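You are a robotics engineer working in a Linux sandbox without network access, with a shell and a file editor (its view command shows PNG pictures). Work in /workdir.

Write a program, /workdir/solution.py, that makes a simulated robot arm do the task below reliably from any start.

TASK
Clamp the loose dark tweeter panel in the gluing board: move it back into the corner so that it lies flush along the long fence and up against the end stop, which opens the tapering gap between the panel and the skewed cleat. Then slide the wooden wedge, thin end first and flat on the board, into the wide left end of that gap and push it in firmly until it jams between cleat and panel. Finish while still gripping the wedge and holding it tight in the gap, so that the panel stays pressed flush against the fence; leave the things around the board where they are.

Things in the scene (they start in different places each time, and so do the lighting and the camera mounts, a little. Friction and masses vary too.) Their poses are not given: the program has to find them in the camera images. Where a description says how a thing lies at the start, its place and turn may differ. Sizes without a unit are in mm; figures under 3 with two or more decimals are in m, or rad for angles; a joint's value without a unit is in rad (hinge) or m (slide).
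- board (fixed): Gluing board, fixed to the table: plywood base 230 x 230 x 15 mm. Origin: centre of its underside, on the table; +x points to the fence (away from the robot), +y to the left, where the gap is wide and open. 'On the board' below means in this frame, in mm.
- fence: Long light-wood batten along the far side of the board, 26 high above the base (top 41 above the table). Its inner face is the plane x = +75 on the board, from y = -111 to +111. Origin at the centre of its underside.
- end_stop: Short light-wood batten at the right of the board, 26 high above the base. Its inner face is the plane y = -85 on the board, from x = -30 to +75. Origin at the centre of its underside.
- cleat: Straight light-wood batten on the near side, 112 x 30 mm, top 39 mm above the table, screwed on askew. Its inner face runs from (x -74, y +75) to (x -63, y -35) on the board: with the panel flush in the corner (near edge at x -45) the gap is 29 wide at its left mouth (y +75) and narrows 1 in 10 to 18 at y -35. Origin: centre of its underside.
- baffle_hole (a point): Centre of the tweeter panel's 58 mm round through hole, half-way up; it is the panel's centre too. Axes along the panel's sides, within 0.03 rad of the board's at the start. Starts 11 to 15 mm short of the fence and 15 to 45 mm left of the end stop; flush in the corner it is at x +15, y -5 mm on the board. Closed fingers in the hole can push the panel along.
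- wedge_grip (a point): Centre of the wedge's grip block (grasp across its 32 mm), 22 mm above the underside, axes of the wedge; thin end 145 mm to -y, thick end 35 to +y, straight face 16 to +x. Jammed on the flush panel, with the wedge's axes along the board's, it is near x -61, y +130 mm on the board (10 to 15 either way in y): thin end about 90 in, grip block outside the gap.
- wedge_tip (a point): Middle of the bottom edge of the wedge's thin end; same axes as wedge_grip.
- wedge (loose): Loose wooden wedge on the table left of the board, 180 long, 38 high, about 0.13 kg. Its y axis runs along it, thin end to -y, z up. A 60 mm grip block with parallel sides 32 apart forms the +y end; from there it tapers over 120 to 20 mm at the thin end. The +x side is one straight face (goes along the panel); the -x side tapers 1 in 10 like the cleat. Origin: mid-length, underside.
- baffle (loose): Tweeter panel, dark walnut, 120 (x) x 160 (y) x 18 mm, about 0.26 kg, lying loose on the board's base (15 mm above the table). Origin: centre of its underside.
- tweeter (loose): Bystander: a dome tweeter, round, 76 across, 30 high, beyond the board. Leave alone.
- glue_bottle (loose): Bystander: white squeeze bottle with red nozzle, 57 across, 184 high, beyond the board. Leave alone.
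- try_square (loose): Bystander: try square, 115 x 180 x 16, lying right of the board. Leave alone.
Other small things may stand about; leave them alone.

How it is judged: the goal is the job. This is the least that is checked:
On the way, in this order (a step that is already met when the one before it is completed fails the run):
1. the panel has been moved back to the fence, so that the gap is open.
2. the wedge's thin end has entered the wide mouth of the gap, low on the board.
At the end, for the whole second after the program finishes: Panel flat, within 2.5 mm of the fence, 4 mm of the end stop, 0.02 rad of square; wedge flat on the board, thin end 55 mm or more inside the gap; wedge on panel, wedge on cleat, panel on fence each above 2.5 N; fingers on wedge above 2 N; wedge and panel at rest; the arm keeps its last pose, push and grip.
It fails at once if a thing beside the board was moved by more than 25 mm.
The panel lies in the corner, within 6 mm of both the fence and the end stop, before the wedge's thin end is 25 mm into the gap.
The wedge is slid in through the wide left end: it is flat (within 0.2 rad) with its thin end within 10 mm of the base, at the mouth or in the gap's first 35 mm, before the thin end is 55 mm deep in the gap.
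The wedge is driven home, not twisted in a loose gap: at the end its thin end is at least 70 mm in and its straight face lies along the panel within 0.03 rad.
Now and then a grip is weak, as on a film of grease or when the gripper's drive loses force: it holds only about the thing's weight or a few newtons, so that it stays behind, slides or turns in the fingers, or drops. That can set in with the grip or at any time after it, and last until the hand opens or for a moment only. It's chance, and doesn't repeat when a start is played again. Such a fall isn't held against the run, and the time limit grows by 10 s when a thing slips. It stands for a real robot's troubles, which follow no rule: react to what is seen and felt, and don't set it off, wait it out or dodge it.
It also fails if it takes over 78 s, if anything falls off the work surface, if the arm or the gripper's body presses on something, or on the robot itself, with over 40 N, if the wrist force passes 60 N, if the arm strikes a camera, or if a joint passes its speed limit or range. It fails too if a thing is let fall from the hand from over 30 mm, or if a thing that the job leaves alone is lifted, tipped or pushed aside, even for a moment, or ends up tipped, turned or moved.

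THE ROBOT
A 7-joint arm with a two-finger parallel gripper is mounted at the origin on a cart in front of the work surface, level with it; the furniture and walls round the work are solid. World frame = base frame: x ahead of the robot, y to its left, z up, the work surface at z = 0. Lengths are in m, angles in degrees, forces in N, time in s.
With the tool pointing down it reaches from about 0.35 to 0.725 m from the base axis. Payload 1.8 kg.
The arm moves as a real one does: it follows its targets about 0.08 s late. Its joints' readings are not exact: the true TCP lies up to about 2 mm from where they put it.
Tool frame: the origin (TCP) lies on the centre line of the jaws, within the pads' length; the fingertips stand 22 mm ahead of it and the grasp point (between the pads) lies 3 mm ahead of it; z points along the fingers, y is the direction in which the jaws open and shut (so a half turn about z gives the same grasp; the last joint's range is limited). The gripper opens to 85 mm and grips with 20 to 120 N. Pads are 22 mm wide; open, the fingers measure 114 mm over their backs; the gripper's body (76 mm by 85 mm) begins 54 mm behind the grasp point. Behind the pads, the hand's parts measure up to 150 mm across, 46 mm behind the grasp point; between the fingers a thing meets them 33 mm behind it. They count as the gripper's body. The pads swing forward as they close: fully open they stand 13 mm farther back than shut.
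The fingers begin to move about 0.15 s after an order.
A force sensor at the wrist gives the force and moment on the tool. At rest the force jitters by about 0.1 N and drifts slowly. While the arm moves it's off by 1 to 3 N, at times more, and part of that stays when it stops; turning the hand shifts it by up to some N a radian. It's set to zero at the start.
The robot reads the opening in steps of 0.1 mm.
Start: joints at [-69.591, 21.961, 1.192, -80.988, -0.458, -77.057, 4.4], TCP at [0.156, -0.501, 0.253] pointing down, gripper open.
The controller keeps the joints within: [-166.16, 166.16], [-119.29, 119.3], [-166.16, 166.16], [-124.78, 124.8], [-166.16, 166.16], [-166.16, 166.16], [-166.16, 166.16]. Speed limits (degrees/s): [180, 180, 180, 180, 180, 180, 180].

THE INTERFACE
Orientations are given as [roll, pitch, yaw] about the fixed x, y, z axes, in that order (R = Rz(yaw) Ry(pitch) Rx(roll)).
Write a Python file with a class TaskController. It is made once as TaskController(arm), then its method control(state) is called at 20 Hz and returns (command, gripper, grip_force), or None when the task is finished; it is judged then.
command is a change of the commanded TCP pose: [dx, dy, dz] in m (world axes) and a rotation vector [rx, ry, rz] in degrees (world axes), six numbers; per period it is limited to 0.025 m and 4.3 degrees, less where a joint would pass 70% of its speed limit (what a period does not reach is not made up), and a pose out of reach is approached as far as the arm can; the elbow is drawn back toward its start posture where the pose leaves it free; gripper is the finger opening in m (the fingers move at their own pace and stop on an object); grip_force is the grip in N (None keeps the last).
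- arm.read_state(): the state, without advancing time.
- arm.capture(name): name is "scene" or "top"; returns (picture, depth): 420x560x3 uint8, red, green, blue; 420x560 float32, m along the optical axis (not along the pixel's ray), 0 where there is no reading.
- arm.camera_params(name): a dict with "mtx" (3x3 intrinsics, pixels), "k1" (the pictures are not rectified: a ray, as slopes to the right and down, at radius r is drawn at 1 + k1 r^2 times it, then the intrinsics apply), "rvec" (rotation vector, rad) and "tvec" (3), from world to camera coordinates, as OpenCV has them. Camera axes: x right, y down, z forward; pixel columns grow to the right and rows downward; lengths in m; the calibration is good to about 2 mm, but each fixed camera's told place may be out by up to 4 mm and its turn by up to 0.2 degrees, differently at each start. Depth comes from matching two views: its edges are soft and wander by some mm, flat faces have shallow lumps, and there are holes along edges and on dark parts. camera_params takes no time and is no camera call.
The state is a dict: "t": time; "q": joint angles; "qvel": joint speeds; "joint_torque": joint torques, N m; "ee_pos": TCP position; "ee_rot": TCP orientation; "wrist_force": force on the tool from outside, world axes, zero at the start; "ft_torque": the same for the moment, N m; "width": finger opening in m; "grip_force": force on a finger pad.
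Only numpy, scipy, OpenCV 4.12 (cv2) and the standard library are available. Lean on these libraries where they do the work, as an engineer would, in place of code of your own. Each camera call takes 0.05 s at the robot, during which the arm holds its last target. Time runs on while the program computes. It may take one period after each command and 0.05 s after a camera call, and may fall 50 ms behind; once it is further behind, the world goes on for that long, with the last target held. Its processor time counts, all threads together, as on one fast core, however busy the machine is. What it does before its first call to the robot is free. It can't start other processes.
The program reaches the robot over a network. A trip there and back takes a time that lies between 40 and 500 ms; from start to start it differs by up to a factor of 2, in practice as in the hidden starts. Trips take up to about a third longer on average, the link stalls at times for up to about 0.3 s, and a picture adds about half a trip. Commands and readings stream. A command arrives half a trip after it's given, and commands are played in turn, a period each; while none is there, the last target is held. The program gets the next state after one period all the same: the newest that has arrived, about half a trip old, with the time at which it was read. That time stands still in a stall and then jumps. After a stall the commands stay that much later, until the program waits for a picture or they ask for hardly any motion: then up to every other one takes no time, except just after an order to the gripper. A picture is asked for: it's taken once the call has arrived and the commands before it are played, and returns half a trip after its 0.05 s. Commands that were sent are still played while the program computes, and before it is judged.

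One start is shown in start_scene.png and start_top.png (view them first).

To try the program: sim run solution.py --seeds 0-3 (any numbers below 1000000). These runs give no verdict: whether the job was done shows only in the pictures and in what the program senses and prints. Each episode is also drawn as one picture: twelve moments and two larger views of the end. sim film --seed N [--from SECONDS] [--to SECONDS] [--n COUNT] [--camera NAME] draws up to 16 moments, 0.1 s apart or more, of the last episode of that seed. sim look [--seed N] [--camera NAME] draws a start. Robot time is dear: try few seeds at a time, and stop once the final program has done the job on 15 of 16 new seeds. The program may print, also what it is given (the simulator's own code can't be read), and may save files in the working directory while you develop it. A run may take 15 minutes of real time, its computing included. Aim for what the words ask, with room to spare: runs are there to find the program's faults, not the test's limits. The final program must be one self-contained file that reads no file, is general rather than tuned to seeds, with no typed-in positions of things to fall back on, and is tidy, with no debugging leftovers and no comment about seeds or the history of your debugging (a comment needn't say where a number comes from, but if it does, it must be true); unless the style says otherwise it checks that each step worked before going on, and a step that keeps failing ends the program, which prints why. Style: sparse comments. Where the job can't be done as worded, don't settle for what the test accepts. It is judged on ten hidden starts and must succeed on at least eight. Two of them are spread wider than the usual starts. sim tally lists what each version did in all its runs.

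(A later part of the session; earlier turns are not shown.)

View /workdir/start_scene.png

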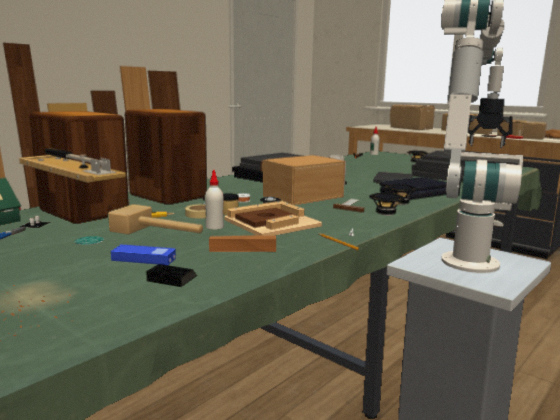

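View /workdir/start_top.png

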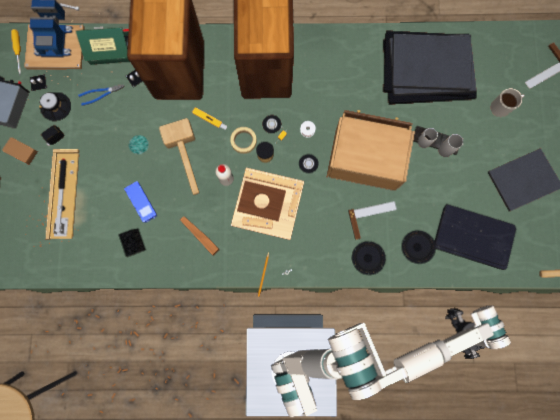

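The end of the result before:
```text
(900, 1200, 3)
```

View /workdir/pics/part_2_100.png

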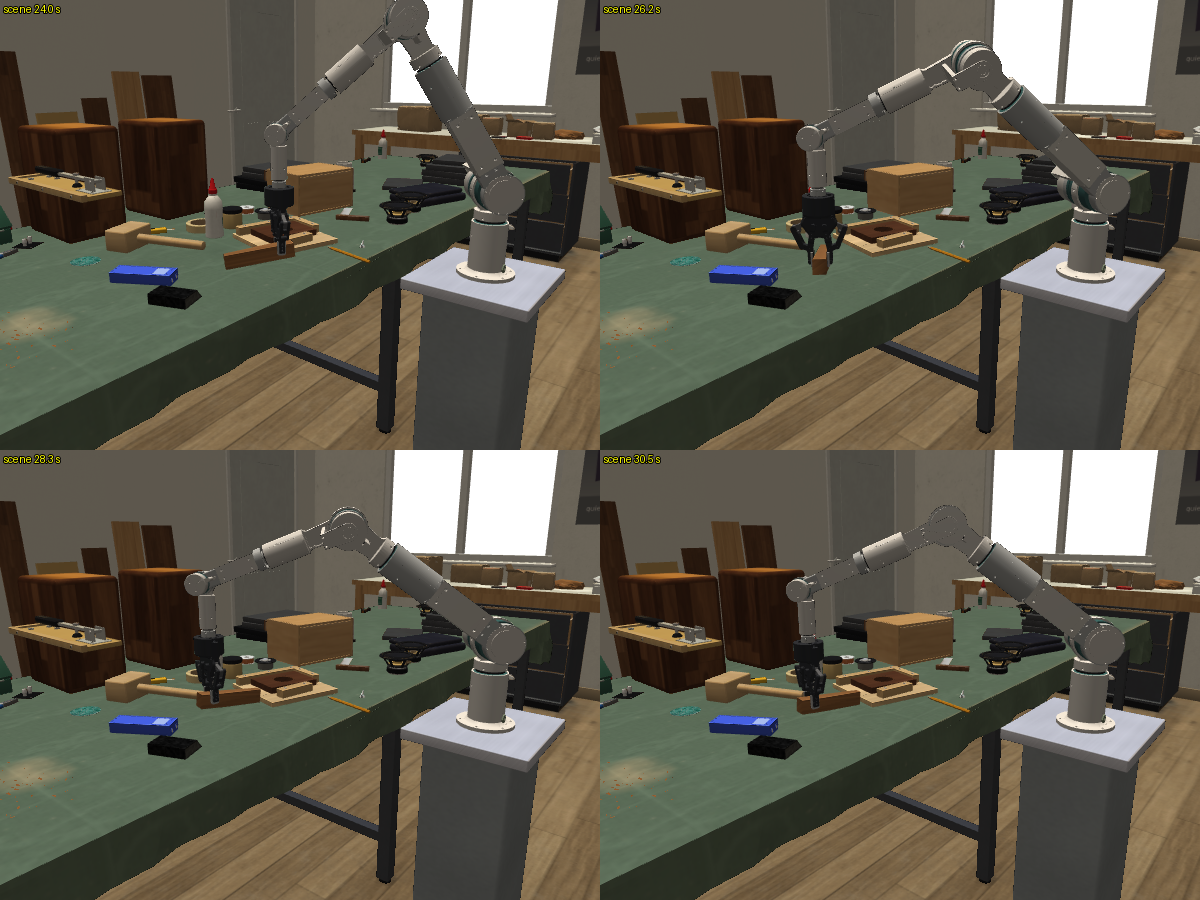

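```bash
cd /workdir; sim run solution.py --seeds 200-203 | grep -v drawn; sim run solution.py --seeds 204-207 | grep -v drawn
```

```text
seed 200: ran (40.53 s, 1.55 s of it while the program computed)
  peaks (forces smoothed over 0.04 s; joint_speed as a share of its limit): {'wrist_N': 18.27, 'joint_speed': 0.34}
  printed:
    Thin end 90 mm in, pushed with 17 N.
    Done: the wedge is jammed and held.
seed 201: ran (42.38 s, 1.4 s of it while the program computed)
  peaks (forces smoothed over 0.04 s; joint_speed as a share of its limit): {'wrist_N': 21.2, 'joint_speed': 0.45}
  printed:
    Thin end 91 mm in, pushed with 18 N.
    Done: the wedge is jammed and held.
seed 202: ran (41.81 s, 1.43 s of it while the program computed)
  peaks (forces smoothed over 0.04 s; joint_speed as a share of its limit): {'wrist_N': 20.08, 'joint_speed': 0.43}
  printed:
    Thin end 90 mm in, pushed with 18 N.
    Done: the wedge is jammed and held.
seed 203: ran (43.64 s, 1.47 s of it while the program computed)
  peaks (forces smoothed over 0.04 s; joint_speed as a share of its limit): {'wrist_N': 20.22, 'joint_speed': 0.45}
  printed:
    Thin end 91 mm in, pushed with 18 N.
    Done: the wedge is jammed and held.
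4 run
seed 204: ran (47.43 s, 1.36 s of it while the program computed)
  peaks (forces smoothed over 0.04 s; joint_speed as a share of its limit): {'wrist_N': 19.61, 'joint_speed': 0.57}
  printed:
    Thin end 89 mm in, pushed with 18 N.
    Done: the wedge is jammed and held.
seed 205: ran (59.12 s, 2.12 s of it while the program computed)
  peaks (forces smoothed over 0.04 s; joint_speed as a share of its limit): {'wrist_N': 22.15, 'joint_speed': 0.5}
  printed:
    Try 1 ended at 30 s: the wedge has moved in the hand.
    Thin end 88 mm in, pushed with 17 N.
    Done: the wedge is jammed and held.
seed 206: ran (40.37 s, 1.4 s of it while the program computed)
  peaks (forces smoothed over 0.04 s; joint_speed as a share of its limit): {'wrist_N': 18.88, 'joint_speed': 0.46}
  printed:
    Thin end 90 mm in, pushed with 18 N.
    Done: the wedge is jammed and held.
seed 207: ran (39.82 s, 1.35 s of it while the program computed)
  peaks (forces smoothed over 0.04 s; joint_speed as a share of its limit): {'wrist_N': 19.96, 'joint_speed': 0.3}
  printed:
    Thin end 89 mm in, pushed with 18 N.
    Done: the wedge is jammed and held.
4 run
```

```bash
cd /workdir; sim run solution.py --seeds 208-211 | grep -v drawn; sim run solution.py --seeds 212-215 | grep -v drawn; sim tally | tail -4; python3 - <<'E'
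import cv2,glob,numpy as np
ims=[]
for s in range(200,216):
    im=cv2.imread(sorted(glob.glob('pics/film_*_%d.png'%s))[-1])
    t=cv2.resize(im[675+150:675+300,170:370],None,fx=2.4,fy=2.4,interpolation=cv2.INTER_CUBIC); cv2.putText(t,str(s),(5,25),0,.8,(0,255,255),2); ims.append(t)
cv2.imwrite('o.png',np.vstack([np.hstack(ims[i:i+4]) for i in range(0,16,4)]))
E
```

View /workdir/o.png

```text
seed 208: ran (42.44 s, 1.5 s of it while the program computed)
  peaks (forces smoothed over 0.04 s; joint_speed as a share of its limit): {'wrist_N': 19.16, 'joint_speed': 0.4}
  printed:
    Thin end 91 mm in, pushed with 17 N.
    Done: the wedge is jammed and held.
seed 209: ran (42.39 s, 1.68 s of it while the program computed)
  peaks (forces smoothed over 0.04 s; joint_speed as a share of its limit): {'wrist_N': 18.31, 'joint_speed': 0.36}
  printed:
    Thin end 89 mm in, pushed with 18 N.
    Done: the wedge is jammed and held.
seed 210: ran (39.26 s, 1.52 s of it while the program computed)
  peaks (forces smoothed over 0.04 s; joint_speed as a share of its limit): {'wrist_N': 18.57, 'joint_speed': 0.38}
  printed:
    Thin end 90 mm in, pushed with 18 N.
    Done: the wedge is jammed and held.
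seed 211: ran (42.52 s, 1.43 s of it while the program computed)
  peaks (forces smoothed over 0.04 s; joint_speed as a share of its limit): {'wrist_N': 20.18, 'joint_speed': 0.31}
  printed:
    Thin end 91 mm in, pushed with 18 N.
    Done: the wedge is jammed and held.
4 run
seed 212: ran (55.23 s, 2.19 s of it while the program computed)
  peaks (forces smoothed over 0.04 s; joint_speed as a share of its limit): {'wrist_N': 19.12, 'joint_speed': 0.54}
  printed:
    Try 1 ended at 28 s: the wedge has moved in the hand.
    Thin end 92 mm in, pushed with 18 N.
    Done: the wedge is jammed and held.
seed 213: ran (42.48 s, 1.47 s of it while the program computed)
  peaks (forces smoothed over 0.04 s; joint_speed as a share of its limit): {'wrist_N': 18.77, 'joint_speed': 0.39}
  printed:
    Thin end 90 mm in, pushed with 17 N.
    Done: the wedge is jammed and held.
seed 214: ran (48.49 s, 1.5 s of it while the program computed)
  peaks (forces smoothed over 0.04 s; joint_speed as a share of its limit): {'wrist_N': 19.35, 'joint_speed': 0.49}
  printed:
    Thin end 91 mm in, pushed with 17 N.
    Done: the wedge is jammed and held.
seed 215: ran (40.78 s, 1.39 s of it while the program computed)
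  peaks (forces smoothed over 0.04 s; joint_speed as a share of its limit): {'wrist_N': 20.15, 'joint_speed': 0.4}
  printed:
    Thin end 92 mm in, pushed with 18 N.
    Done: the wedge is jammed and held.
4 run
version 10, dev.py: 5 runs, on seeds 23-27; peak wrist force 26 N, highest fall 0 mm, largest shift of a thing to be left alone 0 mm
version 11, solution.py: 8 runs, on seeds 100-107; peak wrist force 25 N, highest fall 1 mm, largest shift of a thing to be left alone 0 mm
version 12, dev.py: 1 runs, on seeds 105; peak wrist force 18 N, highest fall 0 mm, largest shift of a thing to be left alone 0 mm
version 13, solution.py as it stands: 16 runs, on seeds 200-215; peak wrist force 22 N, highest fall 2 mm, largest shift of a thing to be left alone 2 mm
```

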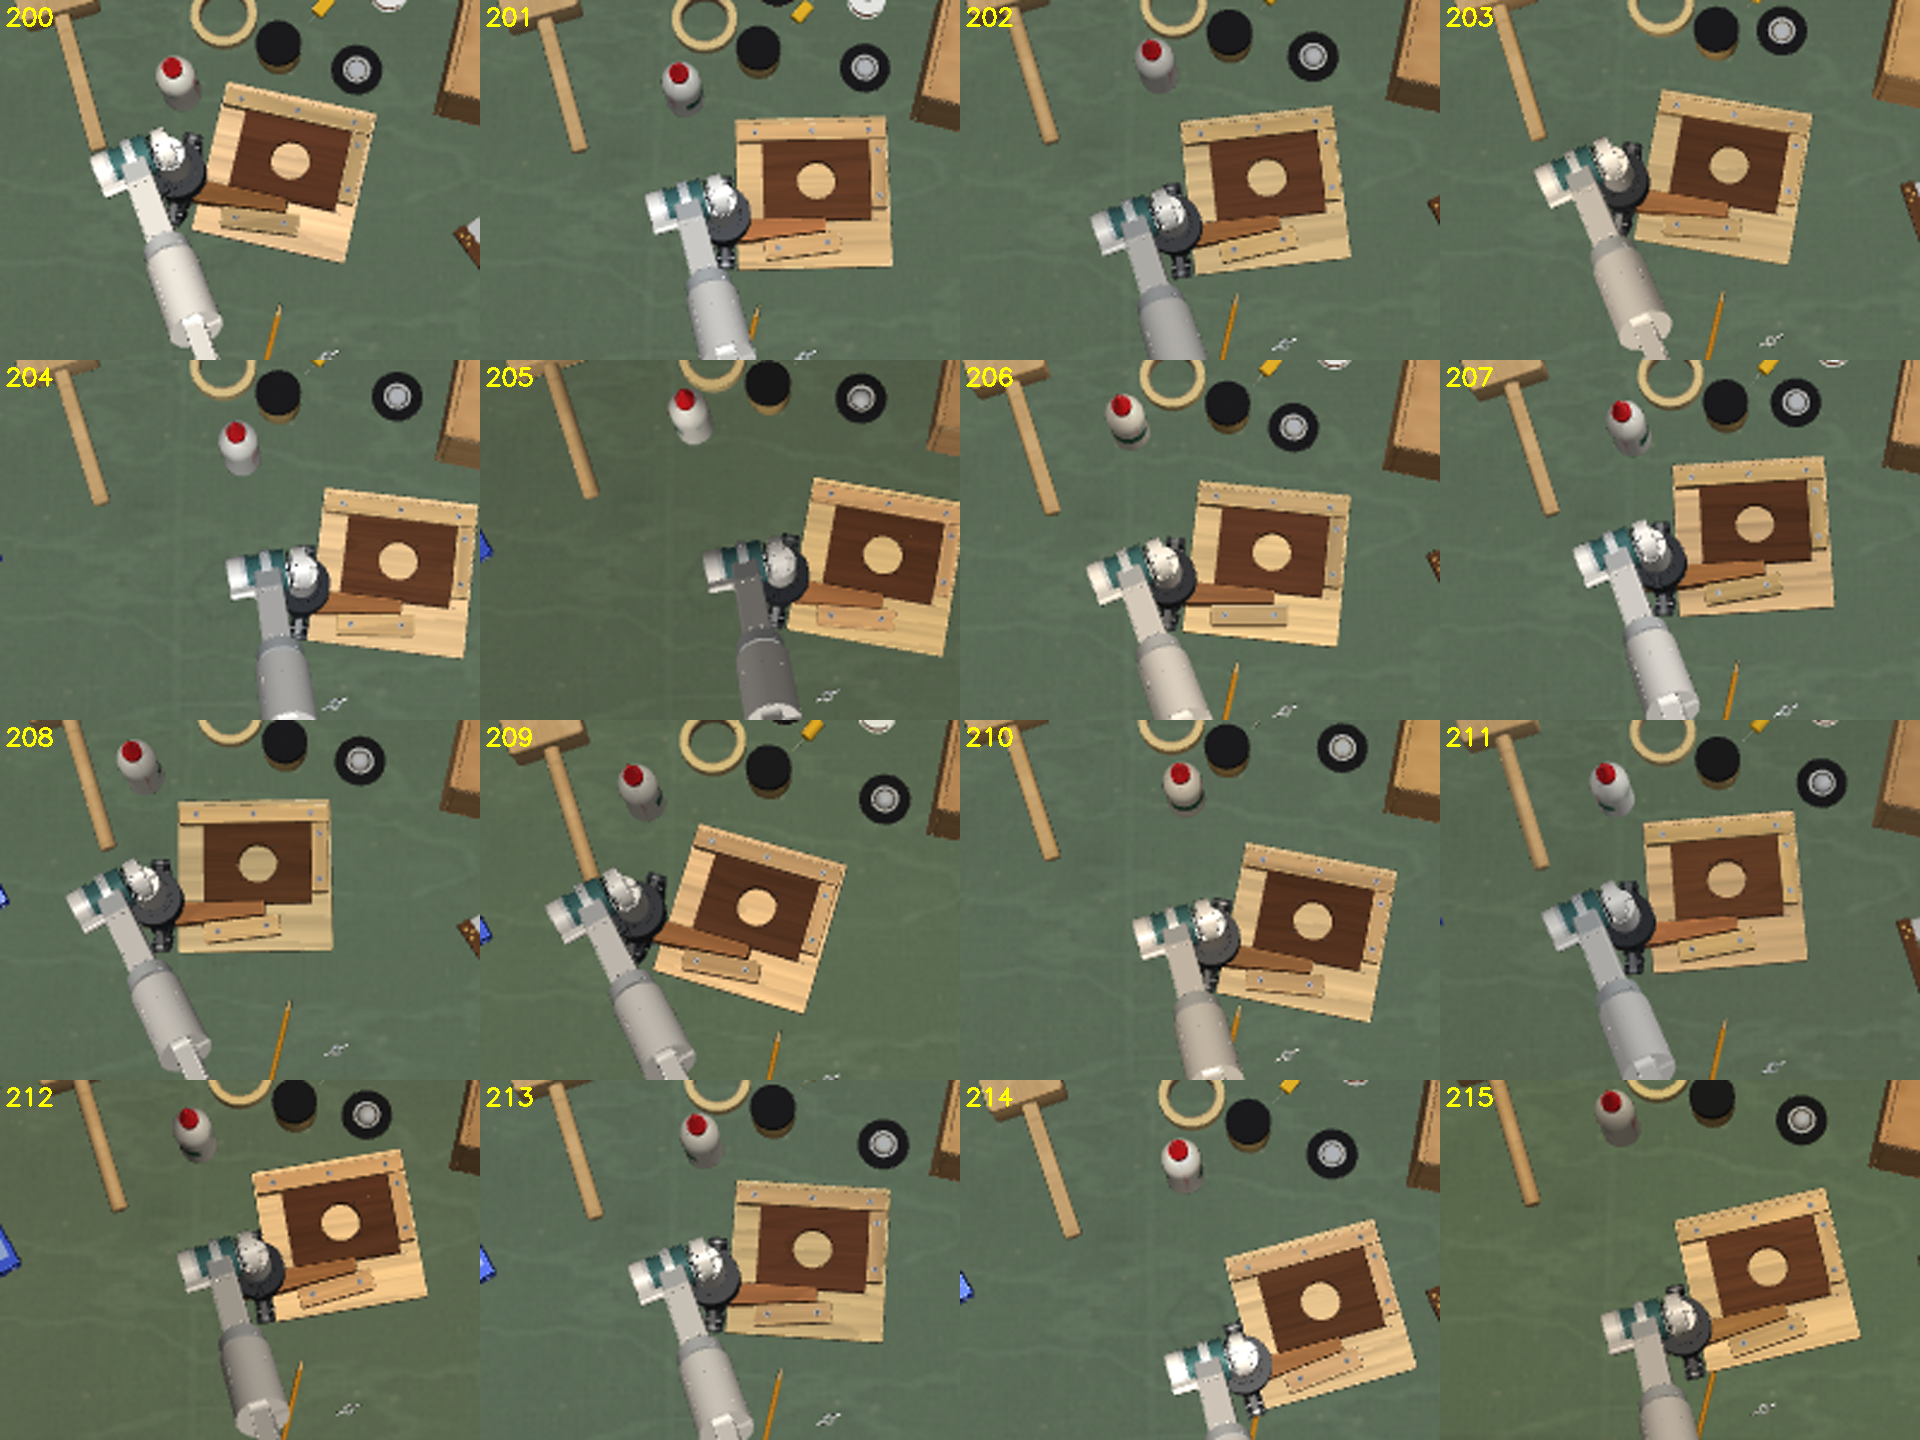

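```bash
cd /workdir; for s in $(seq 200 215); do sim film --seed $s --from 0 --to 39 --n 2 --camera top; done > fl.txt; python3 - <<'E'
import cv2,numpy as np
out=[]
for l in open('fl.txt'):
    f=l.split()[-1]; im=cv2.imread(f); h,w=im.shape[:2]; a,b=im[:,:w//2],im[:,w//2:]
    d=np.clip(cv2.absdiff(a,b).max(2)*5.,0,255).astype('u1'); o=cv2.addWeighted(a,.35,cv2.merge([d*0,d,d]),1,0)
    o=o[int(h*.2):int(h*.72),int(w/2*.2):int(w/2*.8)]; o=cv2.resize(o,(480,312)); cv2.putText(o,f[-7:-4],(5,25),0,.8,(255,255,255),2); out.append(o)
print(im.shape)
cv2.imwrite('o.png',np.vstack([np.hstack(out[i:i+4]) for i in range(0,16,4)]))
E
```

View /workdir/o.png

```text
(450, 1200, 3)
```

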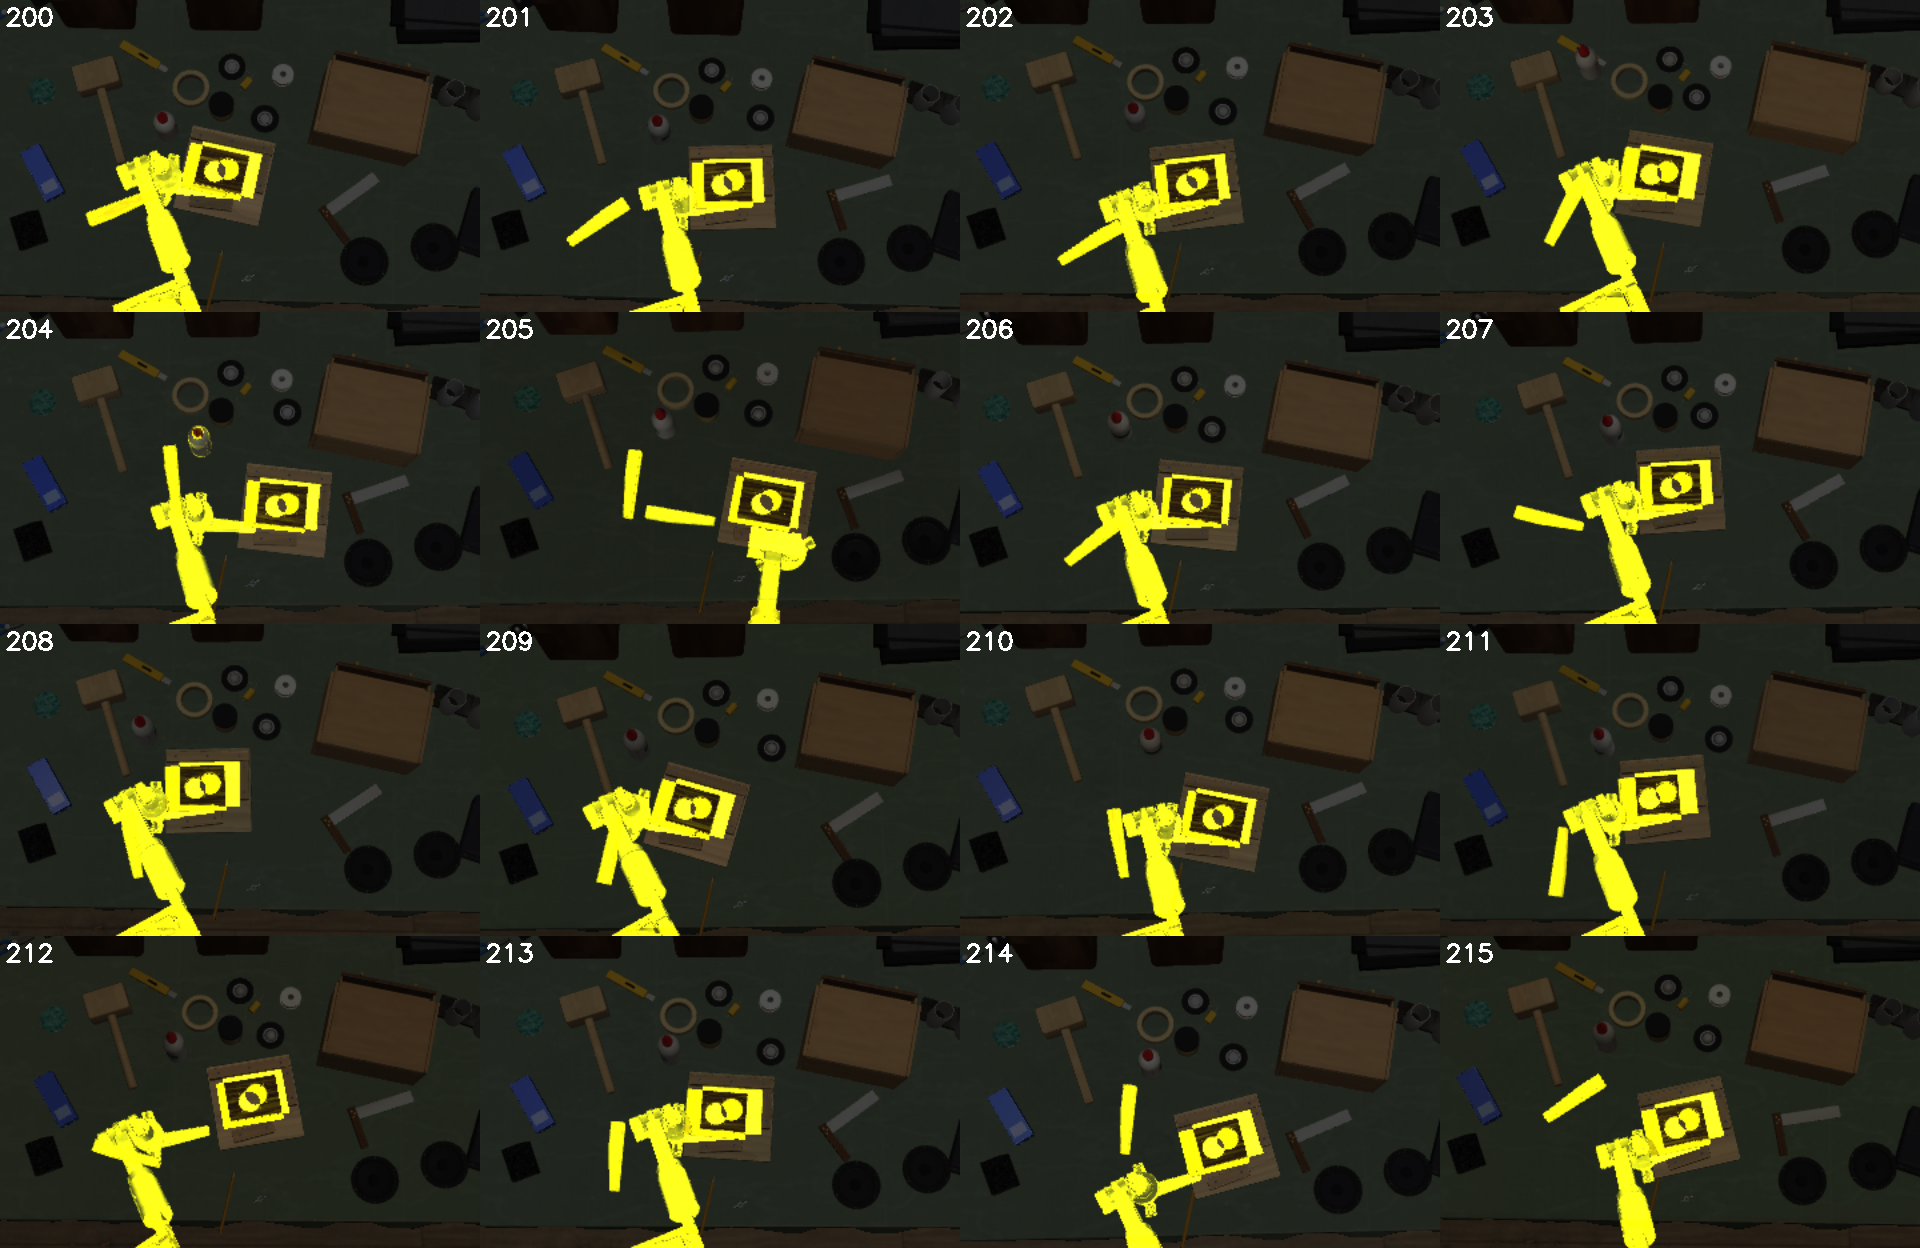

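```bash
cd /workdir; sim film --seed 204 --from 21 --to 31 --n 16 --camera scene; sim film --seed 204 --from 21 --to 31 --n 12 --camera top
```

```text
picture: /workdir/pics/part_19_204.png
picture: /workdir/pics/part_20_204.png
```

View /workdir/pics/part_19_204.png

View /workdir/pics/part_20_204.png

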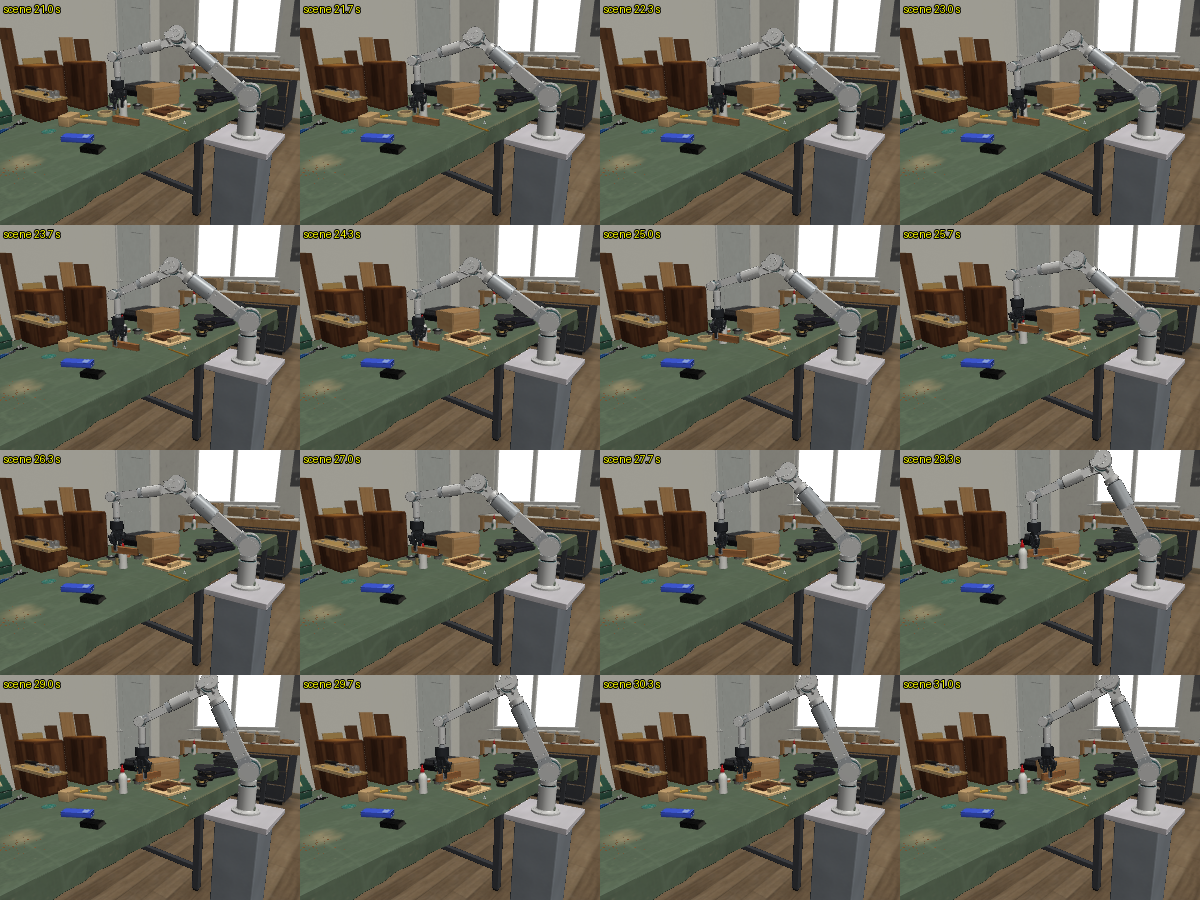

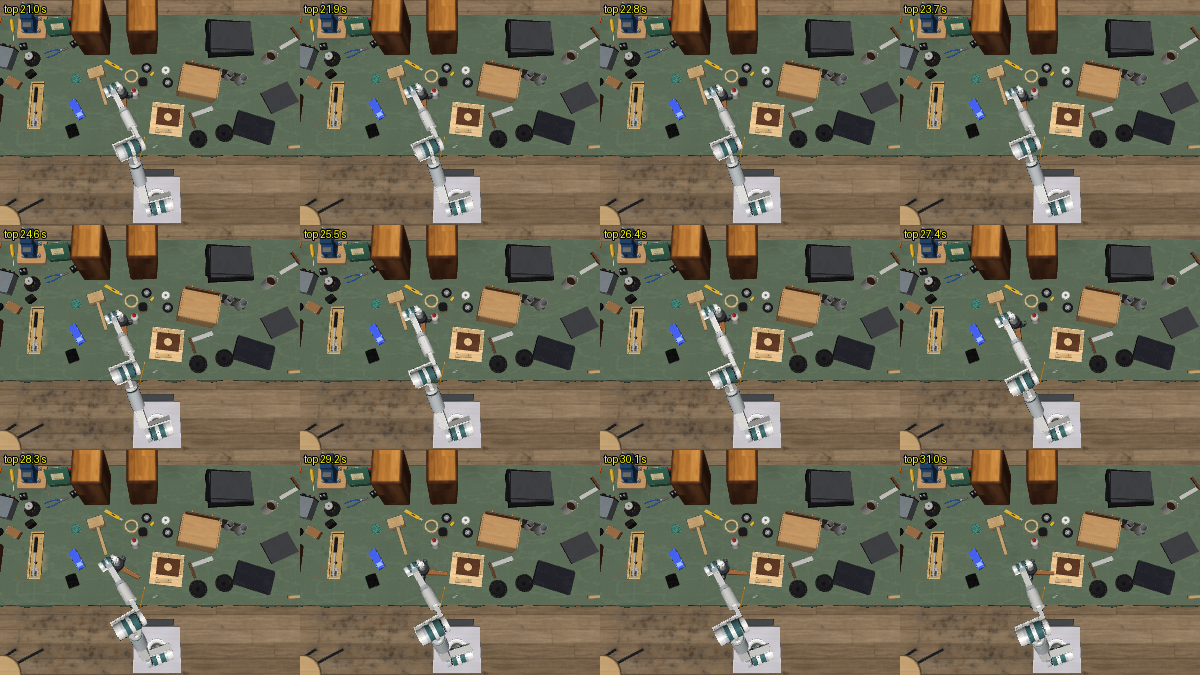

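```bash
cd /workdir; for t in 21 22 22.6 23.2 23.8 24.4 25 26 28; do sim film --seed 204 --from 0 --to $t --n 2 --camera top; done > fl.txt; python3 - <<'E'
import cv2,numpy as np
out=[]
for t,l in zip((21,22,22.6,23.2,23.8,24.4,25,26,28),open('fl.txt')):
    im=cv2.imread(l.split()[-1]); a,b=im[:,:600],im[:,600:]
    sl=np.s_[160:215,235:290]; d=np.clip(cv2.absdiff(a,b)*4.,0,255).astype('u1')
    o=np.vstack([cv2.resize(x[sl],None,fx=3.8,fy=3.8,interpolation=0) for x in (b,d)]); cv2.putText(o,str(t),(5,20),0,.6,(0,255,255),2); out.append(o)
cv2.imwrite('o.png',np.hstack(out))
E
grep -nE "print\(|open\(|seed|pickle" solution.py; rm -f dev_*.py
```

View /workdir/o.png

```text
505:            print("Done: the wedge is jammed and held.")
507:            print(f"Stopped: {reason}.")
808:        print(f"Thin end {depth / MM:.0f} mm in, pushed with {push:.0f} N.")
887:                print(f"Try {attempt + 1} ended at {self.state['t']:.0f} s: {reason}.")
```

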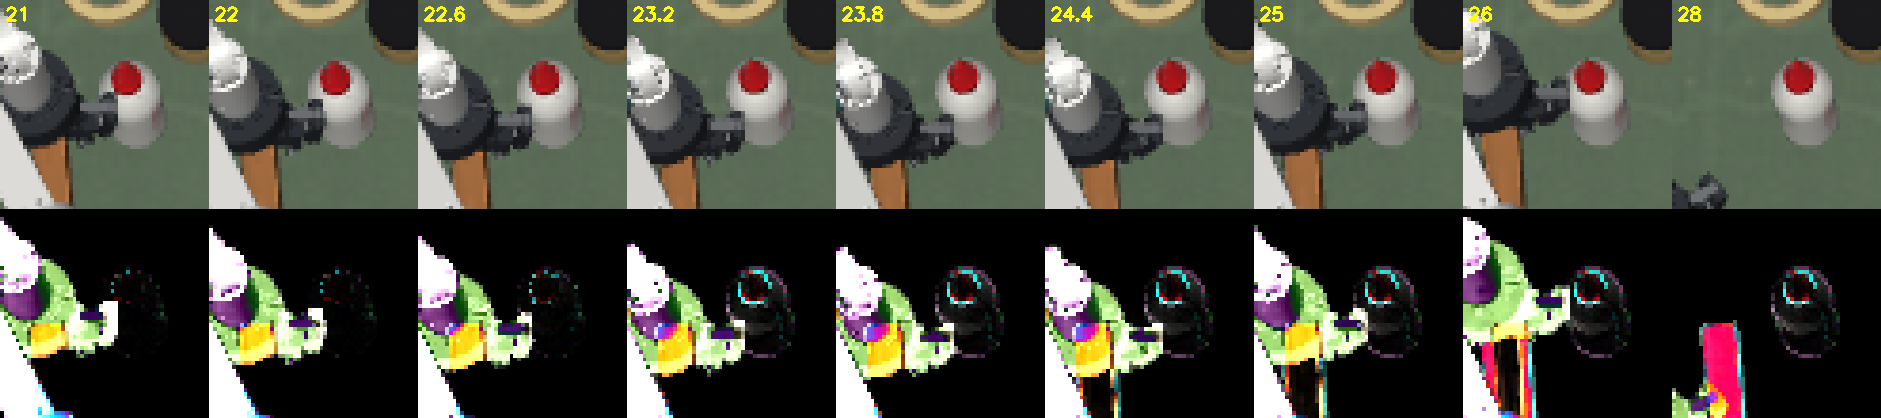

